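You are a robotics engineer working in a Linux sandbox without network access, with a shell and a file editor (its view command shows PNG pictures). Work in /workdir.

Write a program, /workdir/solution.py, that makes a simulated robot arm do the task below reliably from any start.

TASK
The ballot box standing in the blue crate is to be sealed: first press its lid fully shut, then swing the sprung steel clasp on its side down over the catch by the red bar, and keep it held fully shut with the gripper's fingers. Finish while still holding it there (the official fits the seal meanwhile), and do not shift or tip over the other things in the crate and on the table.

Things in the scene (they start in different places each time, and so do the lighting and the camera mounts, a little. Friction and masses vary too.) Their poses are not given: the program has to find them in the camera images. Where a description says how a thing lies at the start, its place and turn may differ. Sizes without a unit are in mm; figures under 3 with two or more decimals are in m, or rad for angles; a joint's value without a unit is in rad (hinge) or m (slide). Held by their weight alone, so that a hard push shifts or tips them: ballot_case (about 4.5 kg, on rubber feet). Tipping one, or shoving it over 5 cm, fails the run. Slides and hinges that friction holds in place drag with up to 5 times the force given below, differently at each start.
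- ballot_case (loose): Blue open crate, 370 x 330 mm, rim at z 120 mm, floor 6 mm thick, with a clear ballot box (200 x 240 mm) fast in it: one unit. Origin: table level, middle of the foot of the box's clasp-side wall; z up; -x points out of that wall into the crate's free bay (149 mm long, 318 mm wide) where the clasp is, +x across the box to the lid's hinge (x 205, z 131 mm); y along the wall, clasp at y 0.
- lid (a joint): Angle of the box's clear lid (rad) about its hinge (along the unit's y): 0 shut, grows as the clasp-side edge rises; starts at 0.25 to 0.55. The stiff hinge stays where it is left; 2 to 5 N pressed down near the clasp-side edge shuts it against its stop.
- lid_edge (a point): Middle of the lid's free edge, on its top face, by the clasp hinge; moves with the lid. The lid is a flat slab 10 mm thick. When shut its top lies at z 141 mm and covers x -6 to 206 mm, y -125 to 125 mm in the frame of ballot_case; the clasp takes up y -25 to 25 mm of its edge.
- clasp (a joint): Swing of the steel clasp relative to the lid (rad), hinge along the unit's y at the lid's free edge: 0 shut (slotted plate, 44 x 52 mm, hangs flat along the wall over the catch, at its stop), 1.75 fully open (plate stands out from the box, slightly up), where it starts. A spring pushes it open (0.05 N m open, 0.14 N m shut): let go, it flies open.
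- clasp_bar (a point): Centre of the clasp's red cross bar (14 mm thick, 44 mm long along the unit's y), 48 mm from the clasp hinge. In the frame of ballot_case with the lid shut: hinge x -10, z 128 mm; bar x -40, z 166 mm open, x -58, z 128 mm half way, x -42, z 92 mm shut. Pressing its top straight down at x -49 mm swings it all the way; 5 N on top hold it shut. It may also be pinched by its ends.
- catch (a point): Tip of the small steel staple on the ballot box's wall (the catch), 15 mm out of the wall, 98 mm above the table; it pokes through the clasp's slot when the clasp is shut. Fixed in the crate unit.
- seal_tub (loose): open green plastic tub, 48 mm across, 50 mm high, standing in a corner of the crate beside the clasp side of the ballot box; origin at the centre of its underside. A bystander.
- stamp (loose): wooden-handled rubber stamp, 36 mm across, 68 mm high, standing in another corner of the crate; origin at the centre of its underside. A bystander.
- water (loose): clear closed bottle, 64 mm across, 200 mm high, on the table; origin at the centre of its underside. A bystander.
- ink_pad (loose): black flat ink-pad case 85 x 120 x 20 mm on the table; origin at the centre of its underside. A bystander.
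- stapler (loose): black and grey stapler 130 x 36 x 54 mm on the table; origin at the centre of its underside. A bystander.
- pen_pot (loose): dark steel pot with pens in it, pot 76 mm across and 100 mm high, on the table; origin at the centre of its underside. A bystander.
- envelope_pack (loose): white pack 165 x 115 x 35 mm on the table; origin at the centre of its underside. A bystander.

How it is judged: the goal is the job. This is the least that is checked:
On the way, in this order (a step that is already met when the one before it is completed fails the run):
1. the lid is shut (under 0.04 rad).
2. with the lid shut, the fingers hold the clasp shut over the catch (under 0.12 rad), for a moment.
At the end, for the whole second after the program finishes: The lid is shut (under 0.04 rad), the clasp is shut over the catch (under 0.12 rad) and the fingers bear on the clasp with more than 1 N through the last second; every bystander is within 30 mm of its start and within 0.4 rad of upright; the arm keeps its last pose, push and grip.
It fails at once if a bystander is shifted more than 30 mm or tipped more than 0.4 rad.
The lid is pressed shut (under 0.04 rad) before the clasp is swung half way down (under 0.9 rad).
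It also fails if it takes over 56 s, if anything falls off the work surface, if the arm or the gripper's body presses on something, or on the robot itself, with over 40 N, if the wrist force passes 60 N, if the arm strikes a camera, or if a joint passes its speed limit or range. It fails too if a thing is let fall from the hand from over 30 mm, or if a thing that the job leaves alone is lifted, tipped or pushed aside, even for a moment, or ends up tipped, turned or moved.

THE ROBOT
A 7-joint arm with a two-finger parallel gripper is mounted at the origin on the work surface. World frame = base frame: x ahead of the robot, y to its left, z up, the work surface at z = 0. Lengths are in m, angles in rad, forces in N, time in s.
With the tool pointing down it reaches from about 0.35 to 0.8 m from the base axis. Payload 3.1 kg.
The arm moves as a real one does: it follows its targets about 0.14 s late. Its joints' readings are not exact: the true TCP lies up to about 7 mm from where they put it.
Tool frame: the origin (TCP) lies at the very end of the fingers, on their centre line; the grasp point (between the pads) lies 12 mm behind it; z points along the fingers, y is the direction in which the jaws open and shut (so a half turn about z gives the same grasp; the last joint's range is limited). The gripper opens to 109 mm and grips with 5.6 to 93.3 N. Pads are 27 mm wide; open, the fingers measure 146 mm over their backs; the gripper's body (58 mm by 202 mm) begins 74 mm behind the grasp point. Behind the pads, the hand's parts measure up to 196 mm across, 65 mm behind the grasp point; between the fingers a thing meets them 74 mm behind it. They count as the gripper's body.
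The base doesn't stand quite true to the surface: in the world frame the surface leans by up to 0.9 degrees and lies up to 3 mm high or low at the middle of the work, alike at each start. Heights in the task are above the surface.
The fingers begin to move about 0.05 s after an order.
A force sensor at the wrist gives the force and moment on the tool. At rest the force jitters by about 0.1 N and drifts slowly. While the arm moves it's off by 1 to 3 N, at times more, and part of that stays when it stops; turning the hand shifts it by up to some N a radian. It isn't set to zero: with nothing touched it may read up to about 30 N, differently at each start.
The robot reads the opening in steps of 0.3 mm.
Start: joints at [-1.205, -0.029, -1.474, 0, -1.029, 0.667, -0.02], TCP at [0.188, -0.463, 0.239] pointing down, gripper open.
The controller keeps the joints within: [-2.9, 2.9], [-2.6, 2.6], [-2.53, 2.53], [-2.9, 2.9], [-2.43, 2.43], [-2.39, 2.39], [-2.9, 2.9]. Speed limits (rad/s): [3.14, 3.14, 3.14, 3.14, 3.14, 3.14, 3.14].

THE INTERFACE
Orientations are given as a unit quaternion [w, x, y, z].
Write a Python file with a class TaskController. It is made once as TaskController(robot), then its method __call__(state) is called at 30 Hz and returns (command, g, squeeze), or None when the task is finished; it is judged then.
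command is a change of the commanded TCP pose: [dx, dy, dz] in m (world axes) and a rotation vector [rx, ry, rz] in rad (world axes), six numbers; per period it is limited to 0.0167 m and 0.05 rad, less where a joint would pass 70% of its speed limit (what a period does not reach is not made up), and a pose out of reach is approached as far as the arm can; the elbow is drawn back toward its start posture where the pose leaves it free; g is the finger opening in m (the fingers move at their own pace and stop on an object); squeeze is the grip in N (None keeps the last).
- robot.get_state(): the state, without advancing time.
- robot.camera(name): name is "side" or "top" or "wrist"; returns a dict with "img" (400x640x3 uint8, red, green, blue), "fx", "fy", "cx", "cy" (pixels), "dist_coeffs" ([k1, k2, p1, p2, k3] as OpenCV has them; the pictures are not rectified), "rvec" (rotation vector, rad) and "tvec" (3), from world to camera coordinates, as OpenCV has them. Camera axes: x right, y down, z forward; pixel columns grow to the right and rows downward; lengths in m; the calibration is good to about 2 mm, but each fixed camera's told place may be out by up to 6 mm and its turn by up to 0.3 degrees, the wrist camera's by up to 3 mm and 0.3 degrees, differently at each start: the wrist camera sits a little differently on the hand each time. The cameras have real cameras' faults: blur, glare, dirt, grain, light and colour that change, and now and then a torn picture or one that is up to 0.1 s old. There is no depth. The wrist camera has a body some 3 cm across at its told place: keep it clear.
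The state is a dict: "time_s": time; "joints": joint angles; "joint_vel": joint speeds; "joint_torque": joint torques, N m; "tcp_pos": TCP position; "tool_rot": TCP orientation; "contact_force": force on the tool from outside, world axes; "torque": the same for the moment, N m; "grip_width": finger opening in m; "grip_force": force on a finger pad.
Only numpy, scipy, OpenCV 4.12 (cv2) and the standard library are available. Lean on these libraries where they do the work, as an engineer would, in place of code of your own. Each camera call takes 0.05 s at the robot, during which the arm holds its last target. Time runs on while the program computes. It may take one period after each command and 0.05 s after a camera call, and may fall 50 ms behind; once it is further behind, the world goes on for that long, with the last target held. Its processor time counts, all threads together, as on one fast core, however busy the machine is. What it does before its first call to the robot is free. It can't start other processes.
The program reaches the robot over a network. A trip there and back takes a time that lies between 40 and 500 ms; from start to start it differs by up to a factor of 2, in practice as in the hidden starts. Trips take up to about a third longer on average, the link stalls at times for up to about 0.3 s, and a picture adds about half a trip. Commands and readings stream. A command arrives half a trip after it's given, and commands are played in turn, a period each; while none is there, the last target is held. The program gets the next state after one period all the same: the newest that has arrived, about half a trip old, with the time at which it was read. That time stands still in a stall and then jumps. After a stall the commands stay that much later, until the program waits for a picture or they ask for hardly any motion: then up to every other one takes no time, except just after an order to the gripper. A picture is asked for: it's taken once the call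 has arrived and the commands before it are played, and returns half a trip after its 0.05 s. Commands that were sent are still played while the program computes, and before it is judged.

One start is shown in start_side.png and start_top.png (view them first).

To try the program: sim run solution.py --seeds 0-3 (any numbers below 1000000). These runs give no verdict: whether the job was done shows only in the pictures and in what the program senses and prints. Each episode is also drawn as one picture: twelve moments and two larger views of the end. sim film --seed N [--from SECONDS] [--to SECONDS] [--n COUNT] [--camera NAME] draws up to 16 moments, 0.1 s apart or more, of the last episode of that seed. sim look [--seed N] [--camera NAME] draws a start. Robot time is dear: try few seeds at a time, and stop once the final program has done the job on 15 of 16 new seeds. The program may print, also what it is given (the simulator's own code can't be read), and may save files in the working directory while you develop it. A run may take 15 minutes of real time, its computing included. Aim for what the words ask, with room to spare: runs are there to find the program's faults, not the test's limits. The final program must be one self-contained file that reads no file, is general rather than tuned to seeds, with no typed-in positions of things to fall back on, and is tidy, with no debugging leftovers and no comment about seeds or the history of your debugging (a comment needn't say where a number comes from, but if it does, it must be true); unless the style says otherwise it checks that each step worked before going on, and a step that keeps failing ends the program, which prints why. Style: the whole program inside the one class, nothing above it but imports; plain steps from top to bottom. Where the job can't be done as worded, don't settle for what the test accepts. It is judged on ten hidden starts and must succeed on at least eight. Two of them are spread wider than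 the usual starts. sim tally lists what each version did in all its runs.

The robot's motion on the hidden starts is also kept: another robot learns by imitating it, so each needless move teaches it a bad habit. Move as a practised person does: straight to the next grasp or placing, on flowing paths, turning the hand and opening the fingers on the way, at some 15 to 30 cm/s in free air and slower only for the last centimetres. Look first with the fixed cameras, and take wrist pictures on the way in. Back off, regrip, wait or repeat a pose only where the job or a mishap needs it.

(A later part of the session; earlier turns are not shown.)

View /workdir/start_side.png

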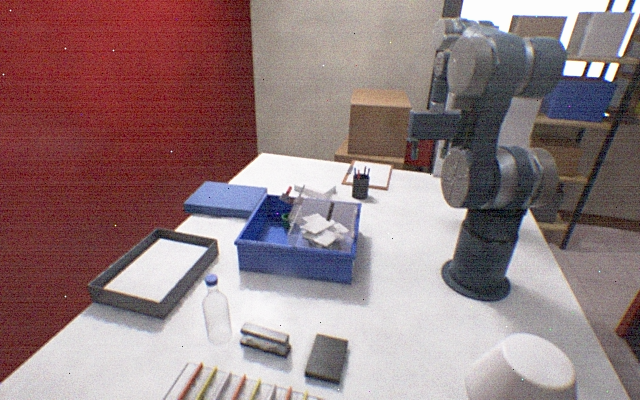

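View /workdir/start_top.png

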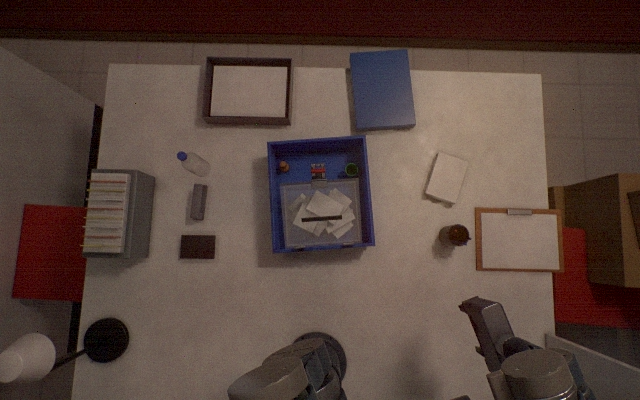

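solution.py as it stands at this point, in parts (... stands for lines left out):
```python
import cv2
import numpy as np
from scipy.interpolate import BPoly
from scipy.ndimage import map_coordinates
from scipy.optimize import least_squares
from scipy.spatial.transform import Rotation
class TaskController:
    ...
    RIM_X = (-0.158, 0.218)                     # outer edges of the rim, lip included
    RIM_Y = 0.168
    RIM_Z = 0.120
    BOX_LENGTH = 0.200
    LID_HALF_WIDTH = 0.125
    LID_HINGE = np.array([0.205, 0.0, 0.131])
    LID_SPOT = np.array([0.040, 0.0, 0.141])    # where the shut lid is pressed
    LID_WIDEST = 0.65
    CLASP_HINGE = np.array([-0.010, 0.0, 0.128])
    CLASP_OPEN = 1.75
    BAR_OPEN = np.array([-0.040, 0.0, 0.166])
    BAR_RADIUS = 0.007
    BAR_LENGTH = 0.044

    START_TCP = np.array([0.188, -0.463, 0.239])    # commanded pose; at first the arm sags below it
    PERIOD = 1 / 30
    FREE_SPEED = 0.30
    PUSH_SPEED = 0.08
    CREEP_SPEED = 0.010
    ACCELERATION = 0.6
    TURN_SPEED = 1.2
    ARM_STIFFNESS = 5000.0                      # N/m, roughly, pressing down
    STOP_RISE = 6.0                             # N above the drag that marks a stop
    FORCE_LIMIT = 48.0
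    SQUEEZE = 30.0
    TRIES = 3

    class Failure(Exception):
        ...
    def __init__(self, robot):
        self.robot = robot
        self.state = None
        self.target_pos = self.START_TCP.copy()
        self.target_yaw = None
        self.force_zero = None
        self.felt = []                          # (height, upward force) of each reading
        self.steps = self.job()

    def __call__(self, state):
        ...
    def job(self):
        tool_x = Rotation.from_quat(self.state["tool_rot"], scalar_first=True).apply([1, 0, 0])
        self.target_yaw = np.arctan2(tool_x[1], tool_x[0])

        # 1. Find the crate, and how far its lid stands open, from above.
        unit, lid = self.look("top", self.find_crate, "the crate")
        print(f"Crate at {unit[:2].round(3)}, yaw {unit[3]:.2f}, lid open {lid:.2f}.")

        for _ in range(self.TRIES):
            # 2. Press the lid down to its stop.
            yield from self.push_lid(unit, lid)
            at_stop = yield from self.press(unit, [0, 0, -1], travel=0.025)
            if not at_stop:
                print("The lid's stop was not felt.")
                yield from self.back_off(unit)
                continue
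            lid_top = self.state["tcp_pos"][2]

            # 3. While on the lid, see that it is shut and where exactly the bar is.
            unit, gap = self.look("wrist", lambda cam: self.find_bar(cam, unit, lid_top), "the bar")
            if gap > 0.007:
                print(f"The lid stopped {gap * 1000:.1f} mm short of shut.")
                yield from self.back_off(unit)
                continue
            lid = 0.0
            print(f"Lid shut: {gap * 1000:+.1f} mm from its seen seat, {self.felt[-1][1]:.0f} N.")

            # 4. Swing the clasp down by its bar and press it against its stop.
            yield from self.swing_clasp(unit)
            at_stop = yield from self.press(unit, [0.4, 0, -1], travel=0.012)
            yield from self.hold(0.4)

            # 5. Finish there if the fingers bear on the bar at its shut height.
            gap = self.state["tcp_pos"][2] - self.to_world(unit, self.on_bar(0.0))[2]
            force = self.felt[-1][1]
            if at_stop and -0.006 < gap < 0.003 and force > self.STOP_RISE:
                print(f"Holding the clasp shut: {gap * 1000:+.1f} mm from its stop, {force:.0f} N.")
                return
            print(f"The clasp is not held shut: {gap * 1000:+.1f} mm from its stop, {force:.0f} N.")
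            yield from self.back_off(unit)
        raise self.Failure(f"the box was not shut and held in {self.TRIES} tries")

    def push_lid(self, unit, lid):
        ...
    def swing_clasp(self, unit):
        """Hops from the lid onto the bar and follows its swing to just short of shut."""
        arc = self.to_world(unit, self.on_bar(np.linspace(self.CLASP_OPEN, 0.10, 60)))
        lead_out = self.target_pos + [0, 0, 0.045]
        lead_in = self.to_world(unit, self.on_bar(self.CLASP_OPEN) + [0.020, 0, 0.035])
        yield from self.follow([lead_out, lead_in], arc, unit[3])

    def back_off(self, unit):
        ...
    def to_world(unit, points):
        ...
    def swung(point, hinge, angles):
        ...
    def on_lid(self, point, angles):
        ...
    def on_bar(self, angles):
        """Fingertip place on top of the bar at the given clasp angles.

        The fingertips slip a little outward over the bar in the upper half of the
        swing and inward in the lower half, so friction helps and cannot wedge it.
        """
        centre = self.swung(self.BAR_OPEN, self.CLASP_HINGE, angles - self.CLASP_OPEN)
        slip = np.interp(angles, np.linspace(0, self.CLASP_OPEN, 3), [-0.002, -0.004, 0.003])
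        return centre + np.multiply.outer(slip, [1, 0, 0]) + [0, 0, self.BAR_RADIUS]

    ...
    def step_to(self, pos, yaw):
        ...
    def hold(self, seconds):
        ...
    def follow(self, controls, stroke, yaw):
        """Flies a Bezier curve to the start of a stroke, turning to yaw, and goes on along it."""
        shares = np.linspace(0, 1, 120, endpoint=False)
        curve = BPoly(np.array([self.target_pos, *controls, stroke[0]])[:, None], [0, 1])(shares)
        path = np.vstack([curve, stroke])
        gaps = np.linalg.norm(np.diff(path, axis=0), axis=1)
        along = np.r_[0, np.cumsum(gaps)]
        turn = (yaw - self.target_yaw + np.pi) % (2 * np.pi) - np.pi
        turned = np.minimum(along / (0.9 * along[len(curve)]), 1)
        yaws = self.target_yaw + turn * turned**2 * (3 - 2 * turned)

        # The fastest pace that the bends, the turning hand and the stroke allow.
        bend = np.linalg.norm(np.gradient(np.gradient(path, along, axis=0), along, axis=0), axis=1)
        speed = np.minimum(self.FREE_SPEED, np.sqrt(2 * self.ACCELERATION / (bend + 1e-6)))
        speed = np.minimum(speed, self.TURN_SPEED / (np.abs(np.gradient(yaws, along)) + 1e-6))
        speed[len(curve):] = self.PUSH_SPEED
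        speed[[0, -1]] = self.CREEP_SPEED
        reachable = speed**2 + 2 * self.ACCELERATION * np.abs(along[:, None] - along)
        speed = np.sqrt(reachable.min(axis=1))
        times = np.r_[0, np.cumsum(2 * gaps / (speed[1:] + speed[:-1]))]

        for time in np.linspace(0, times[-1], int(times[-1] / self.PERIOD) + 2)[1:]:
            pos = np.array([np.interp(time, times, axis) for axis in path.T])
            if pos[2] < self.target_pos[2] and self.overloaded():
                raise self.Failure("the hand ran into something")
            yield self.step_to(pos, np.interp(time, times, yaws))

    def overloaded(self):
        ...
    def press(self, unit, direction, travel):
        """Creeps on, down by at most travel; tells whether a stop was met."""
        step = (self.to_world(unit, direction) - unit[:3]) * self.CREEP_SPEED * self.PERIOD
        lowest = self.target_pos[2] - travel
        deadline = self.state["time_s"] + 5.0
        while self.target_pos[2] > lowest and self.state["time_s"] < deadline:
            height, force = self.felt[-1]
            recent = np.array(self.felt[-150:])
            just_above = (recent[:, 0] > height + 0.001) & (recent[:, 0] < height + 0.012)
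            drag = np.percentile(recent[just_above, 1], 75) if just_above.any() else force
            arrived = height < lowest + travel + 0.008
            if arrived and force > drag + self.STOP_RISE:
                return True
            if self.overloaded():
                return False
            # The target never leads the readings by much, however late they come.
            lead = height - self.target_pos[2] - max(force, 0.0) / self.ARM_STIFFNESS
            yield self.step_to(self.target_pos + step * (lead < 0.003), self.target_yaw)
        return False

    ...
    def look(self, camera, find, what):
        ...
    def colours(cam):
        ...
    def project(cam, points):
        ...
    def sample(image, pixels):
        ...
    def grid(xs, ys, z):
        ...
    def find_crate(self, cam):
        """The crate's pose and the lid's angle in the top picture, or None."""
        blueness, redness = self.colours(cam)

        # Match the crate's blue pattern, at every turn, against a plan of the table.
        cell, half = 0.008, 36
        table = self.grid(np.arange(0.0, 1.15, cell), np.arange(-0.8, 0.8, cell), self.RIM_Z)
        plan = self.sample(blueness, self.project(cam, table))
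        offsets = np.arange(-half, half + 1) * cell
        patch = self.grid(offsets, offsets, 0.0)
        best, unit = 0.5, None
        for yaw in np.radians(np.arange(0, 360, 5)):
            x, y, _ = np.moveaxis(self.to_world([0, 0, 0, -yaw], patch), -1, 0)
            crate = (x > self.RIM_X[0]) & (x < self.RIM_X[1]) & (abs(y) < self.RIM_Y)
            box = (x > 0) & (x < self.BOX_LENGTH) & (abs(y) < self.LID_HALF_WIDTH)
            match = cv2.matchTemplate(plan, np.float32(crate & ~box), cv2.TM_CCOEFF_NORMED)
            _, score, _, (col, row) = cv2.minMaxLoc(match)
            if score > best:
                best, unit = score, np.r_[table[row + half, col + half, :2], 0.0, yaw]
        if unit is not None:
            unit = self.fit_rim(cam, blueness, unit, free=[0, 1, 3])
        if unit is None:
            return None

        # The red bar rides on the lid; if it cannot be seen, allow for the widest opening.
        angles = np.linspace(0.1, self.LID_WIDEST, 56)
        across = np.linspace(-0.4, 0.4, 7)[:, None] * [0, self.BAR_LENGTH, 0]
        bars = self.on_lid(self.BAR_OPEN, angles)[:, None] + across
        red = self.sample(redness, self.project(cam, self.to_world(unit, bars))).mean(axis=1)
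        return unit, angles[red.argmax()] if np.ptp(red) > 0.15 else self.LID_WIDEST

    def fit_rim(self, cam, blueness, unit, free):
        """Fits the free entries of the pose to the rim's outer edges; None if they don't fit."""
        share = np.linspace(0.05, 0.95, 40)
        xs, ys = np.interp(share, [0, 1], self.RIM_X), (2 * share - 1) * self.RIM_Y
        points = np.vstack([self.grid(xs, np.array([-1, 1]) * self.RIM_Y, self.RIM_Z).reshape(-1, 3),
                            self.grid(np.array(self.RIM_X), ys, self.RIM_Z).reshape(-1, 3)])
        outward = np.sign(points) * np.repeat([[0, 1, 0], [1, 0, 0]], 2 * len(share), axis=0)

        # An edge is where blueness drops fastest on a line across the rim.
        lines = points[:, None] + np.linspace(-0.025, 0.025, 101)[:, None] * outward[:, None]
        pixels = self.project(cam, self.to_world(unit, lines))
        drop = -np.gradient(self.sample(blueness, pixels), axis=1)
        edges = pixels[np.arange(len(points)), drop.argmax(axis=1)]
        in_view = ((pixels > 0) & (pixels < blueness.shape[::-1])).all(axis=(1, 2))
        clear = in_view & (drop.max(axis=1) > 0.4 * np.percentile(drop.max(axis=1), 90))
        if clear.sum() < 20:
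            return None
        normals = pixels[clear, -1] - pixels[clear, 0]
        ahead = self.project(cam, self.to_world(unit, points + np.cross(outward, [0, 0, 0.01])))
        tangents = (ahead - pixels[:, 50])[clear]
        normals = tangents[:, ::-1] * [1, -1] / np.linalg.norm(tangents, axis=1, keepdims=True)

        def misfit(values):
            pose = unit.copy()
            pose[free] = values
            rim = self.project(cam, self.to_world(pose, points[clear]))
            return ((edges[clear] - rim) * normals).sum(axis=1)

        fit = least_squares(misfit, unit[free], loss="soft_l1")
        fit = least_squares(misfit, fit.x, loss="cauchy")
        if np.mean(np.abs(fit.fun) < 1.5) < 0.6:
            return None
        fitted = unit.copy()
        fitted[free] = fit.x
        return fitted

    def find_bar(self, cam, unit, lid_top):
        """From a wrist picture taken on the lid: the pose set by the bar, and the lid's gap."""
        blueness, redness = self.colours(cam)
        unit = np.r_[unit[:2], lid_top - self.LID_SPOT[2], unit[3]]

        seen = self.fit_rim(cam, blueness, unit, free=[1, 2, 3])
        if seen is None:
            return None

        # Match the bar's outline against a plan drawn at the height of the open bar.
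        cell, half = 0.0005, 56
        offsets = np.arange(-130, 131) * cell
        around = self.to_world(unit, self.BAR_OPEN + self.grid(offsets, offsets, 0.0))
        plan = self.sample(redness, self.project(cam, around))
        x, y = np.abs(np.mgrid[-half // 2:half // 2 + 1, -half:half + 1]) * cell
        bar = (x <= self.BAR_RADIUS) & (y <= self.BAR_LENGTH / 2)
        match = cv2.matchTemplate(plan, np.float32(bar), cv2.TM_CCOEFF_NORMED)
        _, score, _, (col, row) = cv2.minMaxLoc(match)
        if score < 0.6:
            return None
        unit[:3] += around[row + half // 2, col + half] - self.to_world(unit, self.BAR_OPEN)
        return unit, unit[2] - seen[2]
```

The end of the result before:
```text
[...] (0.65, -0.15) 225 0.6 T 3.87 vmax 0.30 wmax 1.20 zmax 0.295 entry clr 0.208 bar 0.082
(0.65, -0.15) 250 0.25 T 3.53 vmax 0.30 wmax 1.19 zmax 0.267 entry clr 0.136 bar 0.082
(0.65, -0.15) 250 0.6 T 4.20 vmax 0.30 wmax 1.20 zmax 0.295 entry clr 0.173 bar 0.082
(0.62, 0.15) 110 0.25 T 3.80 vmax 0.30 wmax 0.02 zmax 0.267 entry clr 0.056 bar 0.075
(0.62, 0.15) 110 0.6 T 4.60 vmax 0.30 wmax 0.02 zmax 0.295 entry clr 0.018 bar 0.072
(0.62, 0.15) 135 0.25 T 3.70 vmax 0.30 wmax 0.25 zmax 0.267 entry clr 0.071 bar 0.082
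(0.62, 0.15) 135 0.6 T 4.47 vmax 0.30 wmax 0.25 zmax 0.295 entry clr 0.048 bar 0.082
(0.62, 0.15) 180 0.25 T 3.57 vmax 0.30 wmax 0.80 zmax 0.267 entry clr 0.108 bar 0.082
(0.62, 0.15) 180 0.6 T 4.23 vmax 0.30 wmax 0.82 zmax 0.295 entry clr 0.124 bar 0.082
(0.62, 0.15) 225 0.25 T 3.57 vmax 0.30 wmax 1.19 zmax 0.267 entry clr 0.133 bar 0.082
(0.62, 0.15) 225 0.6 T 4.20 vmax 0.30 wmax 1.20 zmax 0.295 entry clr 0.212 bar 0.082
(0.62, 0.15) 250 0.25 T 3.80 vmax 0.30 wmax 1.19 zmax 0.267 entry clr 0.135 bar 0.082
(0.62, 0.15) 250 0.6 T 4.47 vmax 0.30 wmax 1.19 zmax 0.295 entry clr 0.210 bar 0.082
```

```bash
cd /workdir; cat solution.py devtail.py > dev.py; sim run dev.py --seeds 0-2
cat > a3.py <<'E'
import pickle,glob,sys,numpy as np
from scipy.spatial.transform import Rotation
np.set_printoptions(precision=1,suppress=True,linewidth=200)
log,pics,U=pickle.load(open(sorted(glob.glob('data/d_*'))[int(sys.argv[1])],'rb'))
u=U[-1];Ri=Rotation.from_rotvec([0,0,-u[3]]);f0=log[0][2]['contact_force']
print(Ri.apply(U[-1][:3]-U[0][:3])*1e3)
for i,(t,p,s) in enumerate(log):
    if i%3==0 and i>60: print(i,t,'%.2f'%s['time_s'],Ri.apply(p-u[:3])*1e3,Ri.apply(s['tcp_pos']-u[:3])*1e3,Ri.apply(s['contact_force']-f0))
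E
python3 a3.py -3
```

```text
seed 0: ran (9.7 s)
  peaks (forces smoothed over 0.04 s; joint_speed as a share of its limit): {'wrist_N': 18.59, 'joint_speed': 0.28}
  printed:
    Crate at [0.665 0.138], yaw 3.12, lid open 0.23.
    Lid shut: +0.6 mm from its seen seat, 9 N.
    Holding the clasp shut: -1.4 mm from its stop, 18 N.
    data/d_1799221776338.pkl
seed 1: ran (10.49 s)
  peaks (forces smoothed over 0.04 s; joint_speed as a share of its limit): {'wrist_N': 21.86, 'joint_speed': 0.3}
  printed:
    Crate at [0.653 0.069], yaw 3.40, lid open 0.41.
    Lid shut: +1.5 mm from its seen seat, 10 N.
    Holding the clasp shut: -1.6 mm from its stop, 21 N.
    data/d_1799221776883.pkl
seed 2: ran (9.6 s)
  peaks (forces smoothed over 0.04 s; joint_speed as a share of its limit): {'wrist_N': 20.09, 'joint_speed': 0.26}
  printed:
    Crate at [ 0.646 -0.032], yaw 3.24, lid open 0.40.
    Lid shut: +2.5 mm from its seen seat, 11 N.
    Holding the clasp shut: -1.4 mm from its stop, 18 N.
    data/d_1799221776419.pkl
seed 0 drawn, picture: /workdir/pics/film_7_0.png
seed 1 drawn, picture: /workdir/pics/film_7_1.png
seed 2 drawn, picture: /workdir/pics/film_7_2.png
3 run
[ 1.5 -4.   2.6]
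63 lid 2.26 [159.3 136.8 253.1] [210.  211.3 260.3] [2.3 0.1 0.6]
66 lid 2.35 [142.5 112.3 249.4] [195.1 188.5 258.6] [ 2.9  0.6 -0.8]
69 lid 2.44 [125.5  88.1 244.8] [180.2 165.7 256.4] [ 3.2 -0.1 -1.4]
72 lid 2.55 [108.3  64.3 238.9] [162.4 138.9 253.2] [ 3.5  1.  -0.3]
75 lid 2.65 [ 90.8  41.4 231. ] [145.7 114.4 249.4] [ 2.9  1.2 -0. ]
78 lid 2.75 [ 74.9  22.5 221.3] [128.9  90.2 244.6] [ 2.7 -0.  -1.5]
81 lid 2.85 [ 62.6  10.1 210.5] [111.8  66.4 238.6] [3.  2.  0.6]
84 lid 2.93 [ 54.6   4.6 199.6] [ 97.3  47.2 232.1] [3.1 0.2 0.2]
87 lid 3.05 [ 50.7   4.  191.5] [ 79.1  24.2 220.1] [3.1 1.1 0.8]
90 lid 3.16 [ 47.8   4.  184. ] [ 66.4  10.3 207.3] [ 3.1  0.2 -1. ]
93 lid 3.26 [ 45.3   4.  176.4] [ 59.3   4.5 196. ] [ 2.2  0.2 -0.9]
96 lid 3.36 [ 43.2   4.  168.7] [ 55.2   3.9 188.3] [ 3.7  2.3 -1.3]
99 lid 3.45 [ 41.4   4.  160.9] [ 51.7   3.5 184. ] [6.8 1.2 3.2]
102 lid 3.55 [ 40.1   4.  153.1] [ 46.4   3.5 178. ] [5.4 1.4 1.8]
105 lid 3.66 [ 39.3   4.  147.3] [ 42.9   3.7 169.9] [5.8 0.9 2.1]
108 press 3.75 [ 39.2   4.  146.6] [ 41.3   3.7 161.9] [ 5.2 -0.   2.1]
111 press 3.85 [ 39.2   4.  146.6] [ 40.    3.8 153.6] [ 4.3 -0.1  2.3]
114 press 3.95 [ 39.2   4.  145.9] [ 39.3   3.9 147.4] [ 3.7 -0.9  1.2]
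117 press 4.05 [ 39.2   4.  144.9] [ 39.1   4.3 146.2] [3.9 0.6 0. ]
120 press 4.13 [ 39.2   4.  143.9] [ 38.4   4.8 146.3] [ 3.1  1.8 -0.2]
123 press 4.26 [ 39.2   4.  142.9] [ 38.4   4.8 146.1] [3.9 1.5 2.6]
126 press 4.34 [ 39.2   4.  141.9] [ 38.3   4.8 145.3] [3.9 1.7 2.3]
129 press 4.45 [ 39.2   4.  140.9] [ 38.2   4.8 143.8] [3.  1.4 2.2]
132 press 4.54 [ 39.2   4.  139.9] [ 38.1   4.8 142.7] [2.6 1.4 2.4]
135 press 4.65 [ 39.2   4.  138.9] [ 38.1   4.8 141.6] [2.1 1.5 2.6]
138 swing 4.97 [ 39.2   4.  140.6] [ 38.    4.8 140.9] [ 4.5  2.6 14.3]
141 swing 5.07 [ 38.3   3.9 148.3] [ 38.    4.8 140.9] [ 4.7  2.6 14.7]
144 swing 5.17 [ 34.    3.6 161.2] [ 38.    4.8 140.9] [ 4.8  2.8 14.6]
147 swing 5.28 [ 22.4   2.9 176.7] [ 38.4   4.7 141.2] [ 2.   1.2 -1.2]
150 swing 5.36 [  2.    1.6 188.2] [ 40.9   4.7 145.6] [ 5.4  1.3 -2.7]
153 swing 5.47 [-18.5   0.5 188.2] [ 32.5   3.3 163.5] [ 5.   1.4 -0.3]
156 swing 5.57 [-31.8   0.1 180. ] [ 17.5   1.9 180.4] [5.2 1.9 1.4]
159 swing 5.66 [-38.   -0.  172.3] [ -2.    0.6 189.5] [2.8 0.7 2.3]
162 swing 5.77 [-44.2   0.  167.5] [-21.9  -0.1 186.4] [1.2 1.6 1.2]
165 swing 5.87 [-49.8   0.  161.9] [-31.    0.3 175.1] [ 2.3  2.  -1. ]
168 swing 5.96 [-54.5  -0.  155.6] [-37.    0.3 168.7] [3.3 1.2 0.8]
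171 swing 6.07 [-58.4   0.  148.7] [-44.    0.  165.4] [4.1 0.7 1. ]
174 swing 6.17 [-61.2  -0.  141.3] [-50.9  -0.1 160.5] [4.3 1.3 1.9]
177 swing 6.28 [-62.3  -0.  133.5] [-55.6  -0.1 153.7] [4.  0.8 1.4]
180 swing 6.37 [-61.    0.  125.8] [-58.9  -0.1 146.9] [3.2 0.6 1.4]
183 swing 6.46 [-58.6  -0.  118.3] [-61.2  -0.1 140.2] [2.4 0.1 1.3]
186 swing 6.57 [-55.   -0.  111.3] [-62.6  -0.1 132.4] [2.5 0.9 1.6]
189 swing 6.67 [-50.4  -0.  105. ] [-61.9   0.2 124.8] [0.4 0.8 2.3]
192 swing 6.76 [-47.7  -0.  102.1] [-58.7   0.8 116.3] [1.8 0.9 1.7]
195 press 6.87 [-47.7  -0.  102.1] [-54.6   1.4 108.9] [1.3 1.1 2.3]
198 press 6.96 [-47.6   0.  101.8] [-50.7   1.2 104.7] [2.1 1.7 1.7]
201 press 7.07 [-47.2   0.  100.8] [-48.2   0.8 102.8] [2.3 2.2 1.8]
204 press 7.17 [-46.8   0.   99.8] [-48.3   0.8 102.7] [2.6 2.6 3. ]
207 press 7.27 [-46.4   0.   98.8] [-47.7   0.8 101.8] [3.6 2.8 3.3]
210 press 7.38 [-46.    0.   97.8] [-46.4   0.8 100. ] [4.1 3.1 4.2]
213 press 7.47 [-45.6   0.   96.8] [-45.7   0.8  99.1] [5.5 3.5 5.3]
216 press 7.57 [-45.2   0.   95.8] [-45.1   0.8  98.3] [5.9 3.5 6.3]
219 press 7.67 [-44.8   0.   94.8] [-44.7   0.8  97.7] [6.5 3.8 9.5]
222 after 7.76 [-44.7   0.   94.4] [-44.7   0.7  97.6] [ 6.9  3.9 12.1]
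225 after 7.87 [-44.7   0.   94.4] [-44.7   0.7  97.5] [ 7.3  4.3 15. ]
228 after 7.97 [-44.7   0.   94.4] [-44.7   0.7  97.4] [ 7.6  4.5 16.9]
231 after 8.07 [-44.7   0.   94.4] [-44.7   0.7  97.3] [ 7.7  4.5 17.4]
```

View /workdir/pics/film_7_0.png

```bash
cd /workdir; python3 a3.py -1 | tail -52; python3 a3.py -2 | tail -52; cat > a4.py <<'E'
import pickle,glob,sys,numpy as np,cv2
rows=[]
for f in sorted(glob.glob('data/d_*'))[-int(sys.argv[1]):]:
    log,pics,U=pickle.load(open(f,'rb'))
    w=[c['img'] for n,c in pics if n in('wrist','end')]
    g=lambda im:cv2.resize((255*(im/255.)**.6).astype(np.uint8)[70:280,190:400],None,fx=2.2,fy=2.2,interpolation=cv2.INTER_CUBIC)
    rows.append(np.vstack([g(w[0]),g(w[-1])]))
cv2.imwrite('m.png',np.hstack(rows)[...,::-1])
E
python3 a4.py 3
```

View /workdir/m.png

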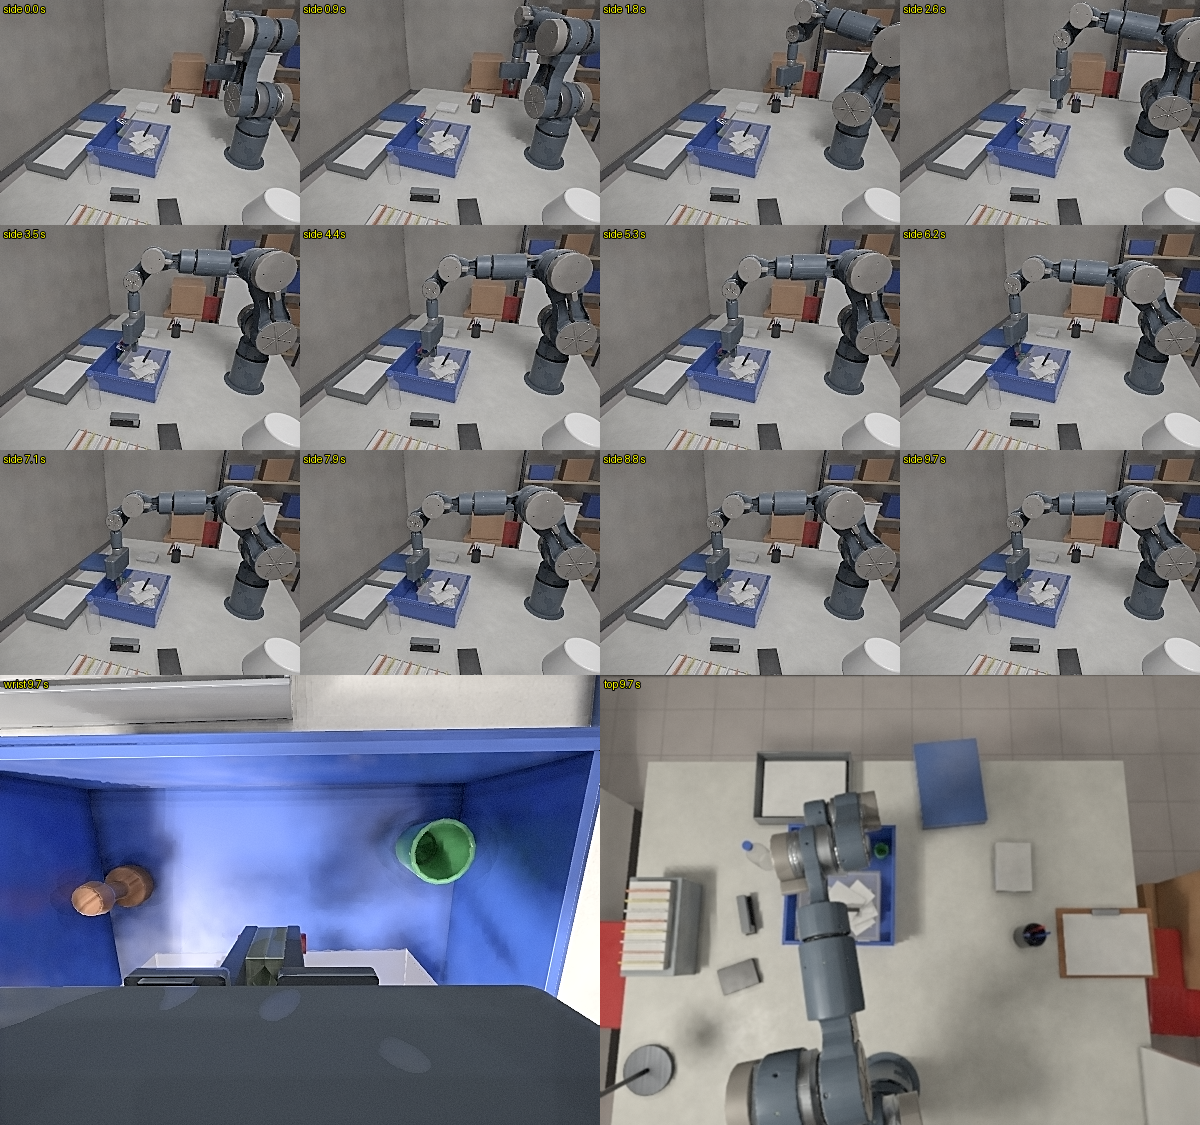

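```text
93 lid 3.31 [ 57.3  -5.5 183.5] [ 71.   -5.6 210.2] [-1.8 -3.1  0.5]
96 lid 3.41 [ 54.8  -5.5 176. ] [ 67.9  -5.6 204.1] [ 1.  -3.7  3. ]
99 lid 3.51 [ 52.7  -5.5 168.3] [ 63.9  -5.3 196.2] [ 1.9 -3.9  2.3]
102 lid 3.62 [ 50.9  -5.5 160.6] [ 59.4  -4.9 188.7] [ 0.7 -2.9  1.8]
105 lid 3.72 [ 49.6  -5.5 152.7] [ 56.3  -4.8 181.8] [ 0.9 -2.9  2.6]
108 lid 3.81 [ 48.8  -5.5 147.1] [ 54.2  -4.8 174.7] [ 0.9 -2.4  2.5]
111 press 3.92 [ 48.7  -5.5 146.3] [ 52.   -4.9 166. ] [ 1.3 -3.   2. ]
114 press 4.00 [ 48.7  -5.5 146.3] [ 50.5  -4.9 159.5] [ 0.8 -2.7  2.3]
117 press 4.11 [ 48.7  -5.5 146.3] [ 49.3  -5.  151.2] [-0.4 -2.3  2.2]
120 press 4.21 [ 48.7  -5.5 145.3] [ 48.8  -5.  146.3] [-1.1 -1.8  1.6]
123 press 4.32 [ 48.7  -5.5 144.3] [ 48.3  -5.1 145.9] [-1.6 -2.8 -0.2]
126 press 4.42 [ 48.7  -5.5 143.3] [ 48.1  -5.2 145.8] [-1.3 -2.9  0.4]
129 press 4.51 [ 48.7  -5.5 142.3] [ 48.1  -5.2 145.8] [-0.8 -2.9  1.8]
132 press 4.62 [ 48.7  -5.5 141.6] [ 48.   -5.2 145.3] [-0.6 -3.   3. ]
135 press 4.71 [ 48.7  -5.5 140.6] [ 48.   -5.2 144. ] [-1.2 -2.5  2.5]
138 press 4.82 [ 48.7  -5.5 139.6] [ 47.9  -5.2 142.6] [-1.8 -3.2  2.7]
141 press 4.91 [ 48.7  -5.5 138.6] [ 47.8  -5.2 141.9] [-2.1 -3.1  2.8]
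144 press 5.02 [ 48.7  -5.5 137.6] [ 47.8  -5.2 141.3] [-2.2 -2.9  3.4]
147 swing 5.45 [ 48.5  -5.5 141.6] [ 47.8  -5.2 140.9] [ 1.5 -3.9 20.1]
150 swing 5.55 [ 46.6  -5.3 151.4] [ 47.8  -5.1 140.9] [ 1.5 -3.9 20.4]
153 swing 5.66 [ 39.3  -4.7 165.5] [ 47.8  -5.1 140.9] [ 1.6 -4.  20.5]
156 swing 5.76 [ 23.3  -3.5 180.3] [ 47.8  -5.2 141. ] [ 0.1 -3.6 10.6]
159 swing 5.85 [ -0.8  -1.8 189. ] [ 49.5  -5.5 142.7] [-0.1 -3.2 -2.7]
162 swing 5.94 [-21.3  -0.5 186.7] [ 46.2  -4.9 153. ] [-0.2 -2.9 -1.5]
165 swing 6.03 [-33.3  -0.  178.3] [ 37.6  -4.1 167.2] [ 0.8 -2.3  0.5]
168 swing 6.16 [-39.3  -0.  171.4] [ 13.5  -2.  185.1] [-1.6 -3.1  0.9]
171 swing 6.26 [-45.5  -0.  166.3] [ -9.9  -0.2 189.4] [-2.9 -3.2  2.9]
174 swing 6.35 [-50.9  -0.  160.5] [-24.4   0.4 182.7] [-2.2 -2.8 -0. ]
177 swing 6.45 [-55.5   0.  154. ] [-32.2   0.2 171.9] [-1.4 -2.5  1.6]
180 swing 6.56 [-59.2   0.  146.9] [-39.4   0.2 166.9] [-0.2 -3.3  0.7]
183 swing 6.66 [-61.7   0.  139.3] [-46.7   0.4 163.6] [-0.6 -2.5  0.9]
186 swing 6.76 [-62.   -0.  131.4] [-52.4   0.5 158.4] [-0.9 -2.7  1.7]
189 swing 6.86 [-60.4  -0.  123.6] [-56.8   0.4 151.2] [-1.7 -3.4  1.2]
192 swing 6.96 [-57.6  -0.  116.1] [-59.9   0.4 143.9] [-1.6 -3.3  2.1]
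195 swing 7.06 [-53.6  -0.  109.2] [-61.9   0.4 136.4] [-2.3 -2.5  1.3]
198 swing 7.12 [-49.1   0.  103.6] [-62.5   0.4 131.6] [-2.8 -3.7  2.5]
201 press 7.22 [-47.7  -0.  102.1] [-61.3   0.3 123.7] [-2.9 -2.1  1.8]
204 press 7.36 [-47.7  -0.  102.1] [-56.4  -0.4 112.1] [-2.  -2.3  2. ]
207 press 7.46 [-47.7  -0.  102.1] [-52.4  -0.7 106.4] [-3.1 -2.8  2.4]
210 press 7.56 [-47.3  -0.  101.1] [-48.8  -0.4 103.2] [-2.  -3.1  1.4]
213 press 7.64 [-46.9  -0.  100.1] [-48.2  -0.3 102.7] [-2.2 -3.8  2.2]
216 press 7.75 [-46.5  -0.   99.1] [-48.2  -0.3 102.6] [-1.7 -4.1  3.2]
219 press 7.85 [-46.1  -0.   98.1] [-47.6  -0.3 101.7] [-1.  -5.   3.6]
222 press 7.95 [-45.7  -0.   97.1] [-46.5  -0.2 100.1] [-0.6 -4.7  4.6]
225 press 8.06 [-45.3  -0.   96.1] [-45.6  -0.2  98.9] [ 0.9 -5.3  5.5]
228 press 8.14 [-44.9  -0.   95.1] [-45.3  -0.2  98.5] [ 1.2 -5.1  6.4]
231 press 8.24 [-44.5  -0.   94.1] [-44.7  -0.2  97.8] [ 2.  -5.2  6.9]
234 after 8.36 [-44.3  -0.   93.4] [-44.7  -0.2  97.6] [ 2.4 -5.3 11.1]
237 after 8.46 [-44.3  -0.   93.4] [-44.6  -0.2  97.4] [ 2.8 -5.8 14.2]
240 after 8.53 [-44.3  -0.   93.4] [-44.6  -0.2  97.3] [ 3.2 -5.9 16.6]
243 after 8.65 [-44.3  -0.   93.4] [-44.6  -0.2  97.1] [ 3.7 -6.2 20. ]
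246 after 8.74 [-44.3  -0.   93.4] [-44.6  -0.2  97.1] [ 3.8 -6.2 20.7]
75 lid 2.72 [ 59.2   2.5 207.4] [ 78.7   3.7 228.3] [-0.7 -2.4 -1.5]
78 lid 2.82 [ 55.5   2.5 200.4] [ 71.4   0.9 218.6] [ 0.7 -1.5 -1.7]
81 lid 2.93 [ 52.2   2.5 193.1] [ 65.8   1.4 211.7] [ 3.6 -2.8  1.9]
84 lid 3.02 [ 49.2   2.5 185.7] [ 60.6   2.5 206.4] [ 2.7 -1.4  2.4]
87 lid 3.12 [ 46.6   2.5 178.2] [ 56.    3.  199.3] [ 2.7 -1.5  2.3]
90 lid 3.23 [ 44.4   2.5 170.6] [ 51.7   3.1 191.4] [ 2.6 -0.2  1.8]
93 lid 3.33 [ 42.5   2.5 162.8] [ 47.9   3.2 184.4] [ 2.  -0.6  2.8]
96 lid 3.43 [ 41.    2.5 155. ] [ 45.5   3.2 176.4] [ 2.3 -1.   2.5]
99 lid 3.53 [ 39.9   2.5 148. ] [ 43.5   3.2 168.4] [ 1.3 -0.5  2.7]
102 press 3.62 [ 39.7   2.5 145.9] [ 41.9   3.1 161.2] [2.2 0.2 2.6]
105 press 3.73 [ 39.7   2.5 145.9] [ 40.4   3.  152.7] [1.9 0.  2.3]
108 press 3.83 [ 39.7   2.5 145.3] [ 39.9   3.  147. ] [ 0.8 -0.1  1.8]
111 press 3.92 [ 39.7   2.5 144.3] [ 39.7   3.  145.5] [ 1.1 -0.4  1.1]
114 press 4.03 [ 39.7   2.5 143.3] [ 38.8   2.8 145.6] [-0.2 -1.  -0.3]
117 press 4.12 [ 39.7   2.5 142.3] [ 38.8   2.8 145.5] [ 0.5 -1.1  2.2]
120 press 4.23 [ 39.7   2.5 141.3] [ 38.7   2.8 144.6] [ 0.4 -1.3  2.9]
123 press 4.32 [ 39.7   2.5 140.3] [ 38.6   2.8 143.3] [-0.4 -1.3  2.8]
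126 press 4.42 [ 39.7   2.5 139.3] [ 38.6   2.8 142.1] [-0.9 -1.   2.9]
129 press 4.52 [ 39.7   2.5 138.3] [ 38.5   2.8 141.1] [-1.3 -1.2  3.3]
132 swing 4.63 [ 39.7   2.5 138.4] [ 38.5   2.8 141. ] [-0.1 -1.6 10.7]
135 swing 4.94 [ 39.3   2.5 144.1] [ 38.5   2.8 140.9] [ 2.4 -2.1 20.1]
138 swing 5.04 [ 36.5   2.4 155.5] [ 38.5   2.8 140.9] [ 2.5 -2.2 20.1]
141 swing 5.13 [ 27.8   2.  170.6] [ 38.5   2.8 141. ] [ 1.2 -1.6 11. ]
144 swing 5.23 [  9.8   1.3 184.9] [ 40.8   2.4 143. ] [ 1.1 -1.3 -3.5]
147 swing 5.34 [-11.8   0.5 189.3] [ 35.1   2.4 158.7] [ 0.6 -1.2 -1.1]
150 swing 5.43 [-28.2   0.1 183.2] [ 22.7   2.4 175.1] [ 1.9 -1.7  0.7]
153 swing 5.54 [-36.2   0.  174.4] [  0.5   2.  187.9] [ 1.3 -1.2  2.4]
156 swing 5.62 [-42.2  -0.  169.2] [-16.3   1.4 188.2] [-1.  -1.4  2. ]
159 swing 5.73 [-48.    0.  163.9] [-28.8   0.4 178.1] [-1.3 -0.5 -0.5]
162 swing 5.83 [-53.   -0.  157.8] [-35.4   0.1 169.9] [-2.  -1.5  0. ]
165 swing 5.93 [-57.2  -0.  151.1] [-41.6   0.2 166.6] [ 1.2 -0.3  0. ]
168 swing 6.03 [-60.3   0.  143.8] [-48.7   0.5 162.8] [ 1.  -1.6  1.9]
171 swing 6.13 [-62.3  -0.  136.2] [-53.8   0.4 156.6] [ 0.4 -1.   1.3]
174 swing 6.23 [-61.6   0.  128.4] [-57.8   0.4 149.4] [-0.4 -0.8  1.7]
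177 swing 6.33 [-59.5   0.  120.7] [-60.6   0.4 142.2] [-0.8 -1.1  1.7]
180 swing 6.43 [-56.3  -0.  113.5] [-62.3   0.4 134.7] [-1.2 -1.   1.5]
183 swing 6.53 [-52.   -0.  106.9] [-62.6   0.4 128.1] [-2.6 -0.3  1.7]
186 swing 6.64 [-48.3  -0.  102.7] [-59.3   0.  118.1] [-1.  -0.2  1.3]
189 press 6.73 [-47.7  -0.  102.1] [-55.7  -0.5 110.8] [-2.4 -0.4  1.1]
192 press 6.83 [-47.7  -0.  102.1] [-51.7  -0.7 105.6] [-2.  -1.1  1.9]
195 press 6.93 [-47.3   0.  101.1] [-48.5  -0.5 102.9] [-1.1 -1.5  1.9]
198 press 7.03 [-46.9   0.  100.1] [-48.3  -0.3 102.6] [-0.9 -2.6  2.4]
201 press 7.13 [-46.5   0.   99.1] [-48.1  -0.3 102.2] [-0.6 -3.   3.4]
204 press 7.23 [-46.1   0.   98.1] [-47.   -0.3 100.7] [ 0.5 -3.2  4. ]
207 press 7.33 [-45.7   0.   97.1] [-46.   -0.3  99.4] [ 1.6 -3.6  4.5]
210 press 7.44 [-45.3   0.   96.1] [-45.4  -0.2  98.5] [ 2.5 -3.6  6.1]
213 press 7.53 [-44.9   0.   95.1] [-44.8  -0.2  97.7] [ 2.9 -3.8  9.3]
216 after 7.64 [-44.7   0.   94.4] [-44.8  -0.2  97.6] [ 3.4 -4.1 11.8]
219 after 7.73 [-44.7   0.   94.4] [-44.8  -0.2  97.5] [ 4.  -4.4 14.1]
222 after 7.82 [-44.7   0.   94.4] [-44.8  -0.2  97.3] [ 4.3 -4.7 17. ]
225 after 7.93 [-44.7   0.   94.4] [-44.8  -0.2  97.3] [ 4.6 -4.7 18.1]
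228 after 8.03 [-44.7   0.   94.4] [-44.8  -0.2  97.3] [ 4.6 -4.8 18.3]
```

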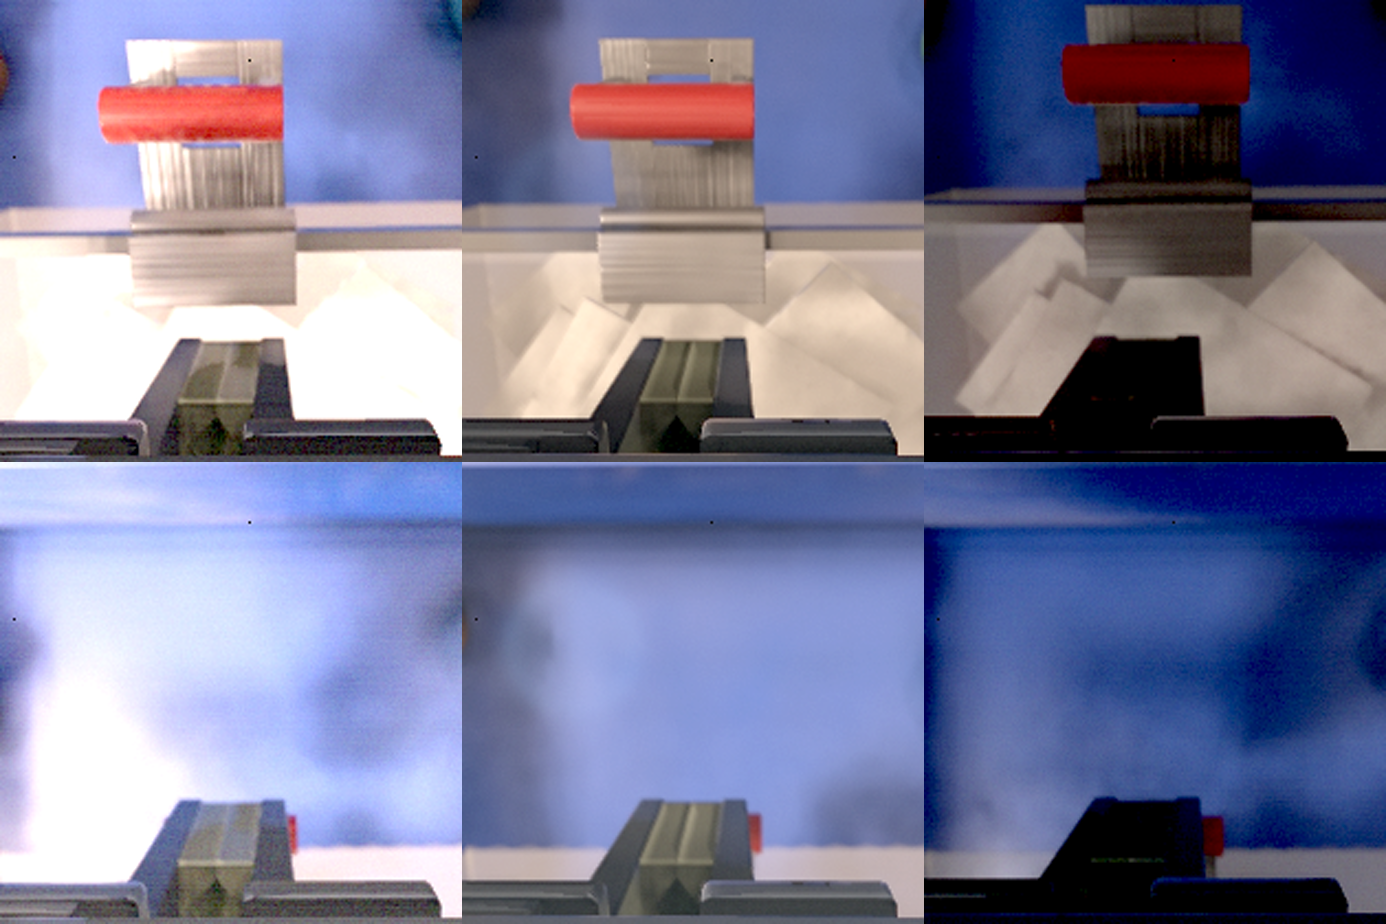

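```bash
cd /workdir; python3 - <<'E'
s=open('solution.py').read()
def rep(a,b):
    global s
    assert s.count(a)==1,a
    s=s.replace(a,b)
rep("        normals = pixels[clear, -1] - pixels[clear, 0]\n","")
rep("""        speed[len(curve):] = self.PUSH_SPEED
        speed[[0, -1]] = self.CREEP_SPEED
""","""        easing = self.CREEP_SPEED + self.EASING * (along[-1] - along[len(curve):])
        speed[len(curve):] = np.minimum(self.PUSH_SPEED, easing)
        speed[0] = self.CREEP_SPEED
""")
rep("    ACCELERATION = 0.6\n","    EASING = 6.0                                # 1/s: a stroke slows to a creep as its end nears\n    ACCELERATION = 0.6\n")
rep("""        for time in np.linspace""","""        del self.felt[:-1]
        for time in np.linspace""")
rep("# (height, upward force) of each reading","# (height, upward force) along the latest move")
rep("""        lowest = self.target_pos[2] - travel
""","""        start = self.target_pos[2]
""")
rep("while self.target_pos[2] > lowest and","while self.target_pos[2] > start - travel and")
rep("""            height, force = self.felt[-1]
            recent = np.array(self.felt[-150:])
            just_above = (recent[:, 0] > height + 0.001) & (recent[:, 0] < height + 0.012)
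            drag = np.percentile(recent[just_above, 1], 75) if just_above.any() else force
            arrived = height < lowest + travel + 0.008
            if arrived and force > drag + self.STOP_RISE:
""","""            # At a stop the force rises above what it took to move just before.
            heights, forces = np.array(self.felt).T
            height, force = self.felt[-1]
            just_before = (heights > height + 0.001) & (heights < height + 0.012)
            drag = np.percentile(forces[just_before], 75) if just_before.any() else force
            if height < start + 0.008 and force > drag + self.STOP_RISE:
""")
rep("travel=0.025","travel=0.030")
rep("-0.006 < gap < 0.003","-0.007 < gap < 0.002")
rep("[0.020, 0, 0.035]","[0.012, 0, 0.035]")
rep("[-0.002, -0.004, 0.003]","[-0.002, -0.0045, 0.002]")
open('solution.py','w').write(s)
E
cat > marg.py <<'E'
import pickle,glob,numpy as np
s=open('solution.py').read()
s=s.replace("        if np.mean(np.abs(fit.fun)","        print('  rim n',clear.sum(),'inl %.2f'%np.mean(np.abs(fit.fun)<1.5),end='')\n        if np.mean(np.abs(fit.fun)")
s=s.replace("        if score < 0.6","        print('  bar %.2f'%score,end='')\n        if score < 0.6").replace("        if unit is not None:\n","        print('top %.2f'%best,end='')\n        if unit is not None:\n").replace("        return unit, angles","        print(' red %.2f'%np.ptp(red),end='')\n        return unit, angles")
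exec(s)
T=TaskController(None)
for f in sorted(glob.glob('data/d_*')):
    log,pics,U=pickle.load(open(f,'rb'))
    u,l=T.find_crate([c for n,c in pics if n=='top'][-1])
    r=T.find_bar([c for n,c in pics if n=='wrist'][0],u,U[1][2]+.141)
    print('  z %.1f'%(U[1][2]*1e3),(Rotation.from_rotvec([0,0,-u[3]]).apply(U[1][:3]-u[:3])*1e3).round(1),len(pics))
E
cat solution.py devtail.py > dev.py; sim run dev.py --seeds 3,4,11; python3 marg.py; python3 a3.py -1 | tail -48
cat solution.py devtail.py > miss.py; cat >> miss.py <<'E'
_B2=TaskController
class TaskController(_B2):
    n=0
    def swing_clasp(s,u):
        s.n+=1
        if s.n==1:
            u=u.copy(); u[:3]=s.to_world(u,[-0.024,0,0])
        yield from super().swing_clasp(u)
E
sim run miss.py --seeds 5
```

```text
seed 3: ran (9.67 s, 0.05 s of it while the program computed)
  peaks (forces smoothed over 0.04 s; joint_speed as a share of its limit): {'wrist_N': 21.32, 'joint_speed': 0.24}
  printed:
    Crate at [ 0.607 -0.039], yaw 3.52, lid open 0.43.
    Lid shut: +0.6 mm from its seen seat, 9 N.
    Holding the clasp shut: -1.7 mm from its stop, 19 N.
    data/d_1799221837863.pkl
seed 4: ran (18.12 s)
  peaks (forces smoothed over 0.04 s; joint_speed as a share of its limit): {'wrist_N': 21.3, 'joint_speed': 0.23}
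  printed:
    Crate at [ 0.597 -0.075], yaw 2.59, lid open 0.51.
    The lid stopped 9.6 mm short of shut.
    The lid stopped 9.5 mm short of shut.
    The lid stopped 9.5 mm short of shut.
    Giving up: the box was not shut and held in 3 tries.
    data/d_1799221842800.pkl
seed 11: ran (15.14 s, 0.05 s of it while the program computed)
  peaks (forces smoothed over 0.04 s; joint_speed as a share of its limit): {'wrist_N': 27.12, 'joint_speed': 0.23}
  printed:
    Crate at [ 0.481 -0.164], yaw 2.36, lid open 0.26.
    The lid stopped 8.5 mm short of shut.
    The lid stopped 8.1 mm short of shut.
    The lid stopped 8.1 mm short of shut.
    Giving up: the box was not shut and held in 3 tries.
    data/d_1799221840588.pkl
seed 3 drawn, picture: /workdir/pics/film_10_3.png
seed 4 drawn, picture: /workdir/pics/film_10_4.png
seed 11 drawn, picture: /workdir/pics/film_10_11.png
3 run
top 0.75  rim n 139 inl 1.00 red 0.30  rim n 34 inl 0.76  bar 0.89  z 2.6 [ 1.5 -4.   2.6] 3
top 0.77  rim n 160 inl 0.91 red 0.83  rim n 33 inl 1.00  bar 0.92  z 3.3 [ 1.  -2.5  3.3] 3
top 0.77  rim n 160 inl 1.00 red 0.73  rim n 34 inl 0.94  bar 0.92  z 3.0 [-8.   5.5  3. ] 3
top 0.70  rim n 160 inl 0.99 red 0.81  rim n 43 inl 1.00  bar 0.89  z 3.7 [-8.5 -5.   3.7] 3
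top 0.86  rim n 159 inl 1.00 red 0.35  rim n 43 inl 1.00  bar 0.90  z 5.0 [-5.5 -9.5  5. ] 5
top 0.74  rim n 160 inl 1.00 red 0.85  rim n 40 inl 0.88  bar 0.89  z 3.8 [-8.5 -8.5  3.8] 5
315 after 11.36 [ 40.7   0.  215.3] [ 40.6   0.2 199.4] [-0.2  0.3 -0.7]
318 lid 11.44 [ 41.5   0.  217.8] [ 40.3   0.  205.4] [-0.5 -0.4 -0.1]
321 lid 11.56 [ 45.1   0.  224.7] [ 39.9  -0.1 211.3] [-0.7 -0.  -0. ]
324 lid 11.62 [ 53.3  -0.  235.5] [ 40.2   0.  212.9] [-0.9  0.1 -0.5]
327 lid 11.76 [ 66.8   0.  244.9] [ 41.2   0.5 215.2] [-1.1 -0.6 -1. ]
330 lid 11.85 [ 77.6  -0.  246.3] [ 43.4   1.4 218.9] [-1.6  0.7 -1. ]
333 lid 11.96 [ 80.1  -0.  240.5] [ 49.4   1.3 228.9] [-1.8  0.3 -0.2]
336 lid 12.03 [ 75.3   0.  233.5] [ 55.1   0.5 237.6] [-1.8  0.8  0.4]
339 lid 12.16 [ 70.6  -0.  227.2] [ 70.5  -0.5 249. ] [0.5 0.2 1.9]
342 lid 12.24 [ 66.1  -0.  220.6] [ 76.4  -0.9 247.6] [ 0.7 -0.9  0.8]
345 lid 12.35 [ 62.   -0.  213.9] [ 77.9   0.  238.3] [-0.6  0.5  0. ]
348 lid 12.46 [ 58.2   0.  207. ] [ 73.5  -0.2 229.4] [-0.9 -0.  -0.4]
351 lid 12.56 [ 54.7  -0.  199.9] [ 68.9   0.2 222.1] [-0.7  0.  -0.7]
354 lid 12.66 [ 51.6  -0.  192.6] [ 64.3   0.4 215.6] [-0.8 -0.3 -0.2]
357 lid 12.75 [ 48.9  -0.  185.3] [ 60.1   0.1 210.2] [-0.2  0.2  0.3]
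360 lid 12.86 [ 46.4   0.  177.7] [ 56.1   0.1 202.9] [-0.7 -0.3 -0.1]
363 lid 12.94 [ 44.4  -0.  170.1] [ 53.5   0.1 196.8] [-0.8  0.6 -0.6]
366 lid 13.05 [ 42.7   0.  162.4] [ 50.3   0.1 188.9] [-0.7 -0.1  0.3]
369 lid 13.15 [ 41.6  -0.  155.9] [ 47.7   0.1 181.5] [-1.   0.2 -0.6]
372 lid 13.25 [ 41.1   0.  152.2] [ 45.4   0.1 174. ] [-0.5 -0.3 -0.3]
375 lid 13.35 [ 40.8   0.  150.2] [ 43.5   0.1 166.3] [0.3 0.1 0.3]
378 press 13.45 [ 40.7   0.  149.2] [ 42.3   0.2 158.9] [-1.2 -0.4 -0.2]
381 press 13.55 [ 40.7   0.  149.2] [ 41.8   0.4 153.5] [-0.9  0.1 -0.7]
384 press 13.66 [ 40.7   0.  148.6] [ 40.9   0.2 150.8] [-0.5  0.  -0.2]
387 press 13.76 [ 40.7   0.  147.6] [ 40.4  -0.  149.7] [-0.8  0.1 -0.4]
390 press 13.84 [ 40.7   0.  146.6] [ 40.4   0.  149.2] [-0.9 -0.  -0.3]
393 press 13.96 [ 40.7   0.  145.9] [ 40.1  -0.1 149. ] [-0.8 -0.1 -0. ]
396 press 14.06 [ 40.7   0.  144.9] [ 40.2  -0.  147.9] [-0.7 -0.3 -0.4]
399 press 14.15 [ 40.7   0.  143.9] [ 40.5   0.1 146.6] [-0.8 -0.3 -0.2]
402 press 14.25 [ 40.7   0.  142.9] [ 40.5   0.1 145.6] [-0.9 -0.  -0.4]
405 press 14.36 [ 40.7   0.  141.9] [ 40.4   0.1 144.9] [-0.8  0.1 -0.2]
408 press 14.46 [ 40.7   0.  140.9] [ 40.4   0.1 143.9] [-0.9  0.2  0.1]
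411 press 14.54 [ 40.7   0.  139.9] [ 40.5   0.1 143. ] [-0.6  0.  -0.1]
414 press 14.62 [ 40.7   0.  138.9] [ 40.5   0.1 142.1] [-0.8 -0.1 -0. ]
417 press 14.76 [ 40.7   0.  137.9] [ 40.4   0.1 141. ] [-0.3  0.3  4.6]
420 after 15.16 [ 40.7   0.  139.5] [ 40.3   0.1 140.8] [ 3.6  1.8 20.4]
423 after 15.26 [ 40.7   0.  146.4] [ 40.3   0.1 140.8] [ 3.6  1.8 20.8]
426 after 15.35 [ 40.7   0.  154.2] [ 40.3   0.1 140.8] [ 3.6  1.9 20.9]
429 after 15.46 [ 40.7   0.  162.1] [ 40.3   0.1 140.9] [ 3.3  1.7 15.9]
432 after 15.55 [ 40.7   0.  169.9] [ 40.5   0.1 141.5] [-1.6 -0.2 -1.7]
435 after 15.65 [ 40.7   0.  177.8] [ 41.5   0.6 148.2] [-0.2  0.1 -1. ]
438 after 15.75 [ 40.7   0.  185.6] [ 39.8  -0.2 158.3] [-0.6  0.5 -0.2]
441 after 15.84 [ 40.7   0.  193.5] [ 39.5  -0.3 166.1] [-0.4  0.2 -0.1]
444 after 15.96 [ 40.7   0.  201.3] [ 40.5   0.1 173.3] [-0.8 -0.  -1.3]
447 after 15.98 [ 40.7   0.  208.2] [ 40.7   0.2 175. ] [-0.6  0.6 -1.1]
450 after 16.15 [ 40.7   0.  212.3] [ 40.3   0.  188.4] [-0.7  0.1 -0.1]
453 after 16.25 [ 40.7   0.  214.5] [ 39.6  -0.3 195.2] [-0.9  0.2  0.3]
456 after 16.35 [ 40.7   0.  216. ] [ 41.    0.4 199.9] [-0.1  0.4 -1.3]
seed 5: ran (18.6 s)
  peaks (forces smoothed over 0.04 s; joint_speed as a share of its limit): {'wrist_N': 23.8, 'joint_speed': 0.29}
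  printed:
    Crate at [0.588 0.086], yaw 2.98, lid open 0.40.
    Lid shut: +2.8 mm from its seen seat, 11 N.
    The clasp is not held shut: -7.4 mm from its stop, 0 N.
    Lid shut: +2.8 mm from its seen seat, 9 N.
    Holding the clasp shut: -1.5 mm from its stop, 18 N.
    data/d_1799221862006.pkl
seed 5 drawn, picture: /workdir/pics/film_11_5.png
1 run
```

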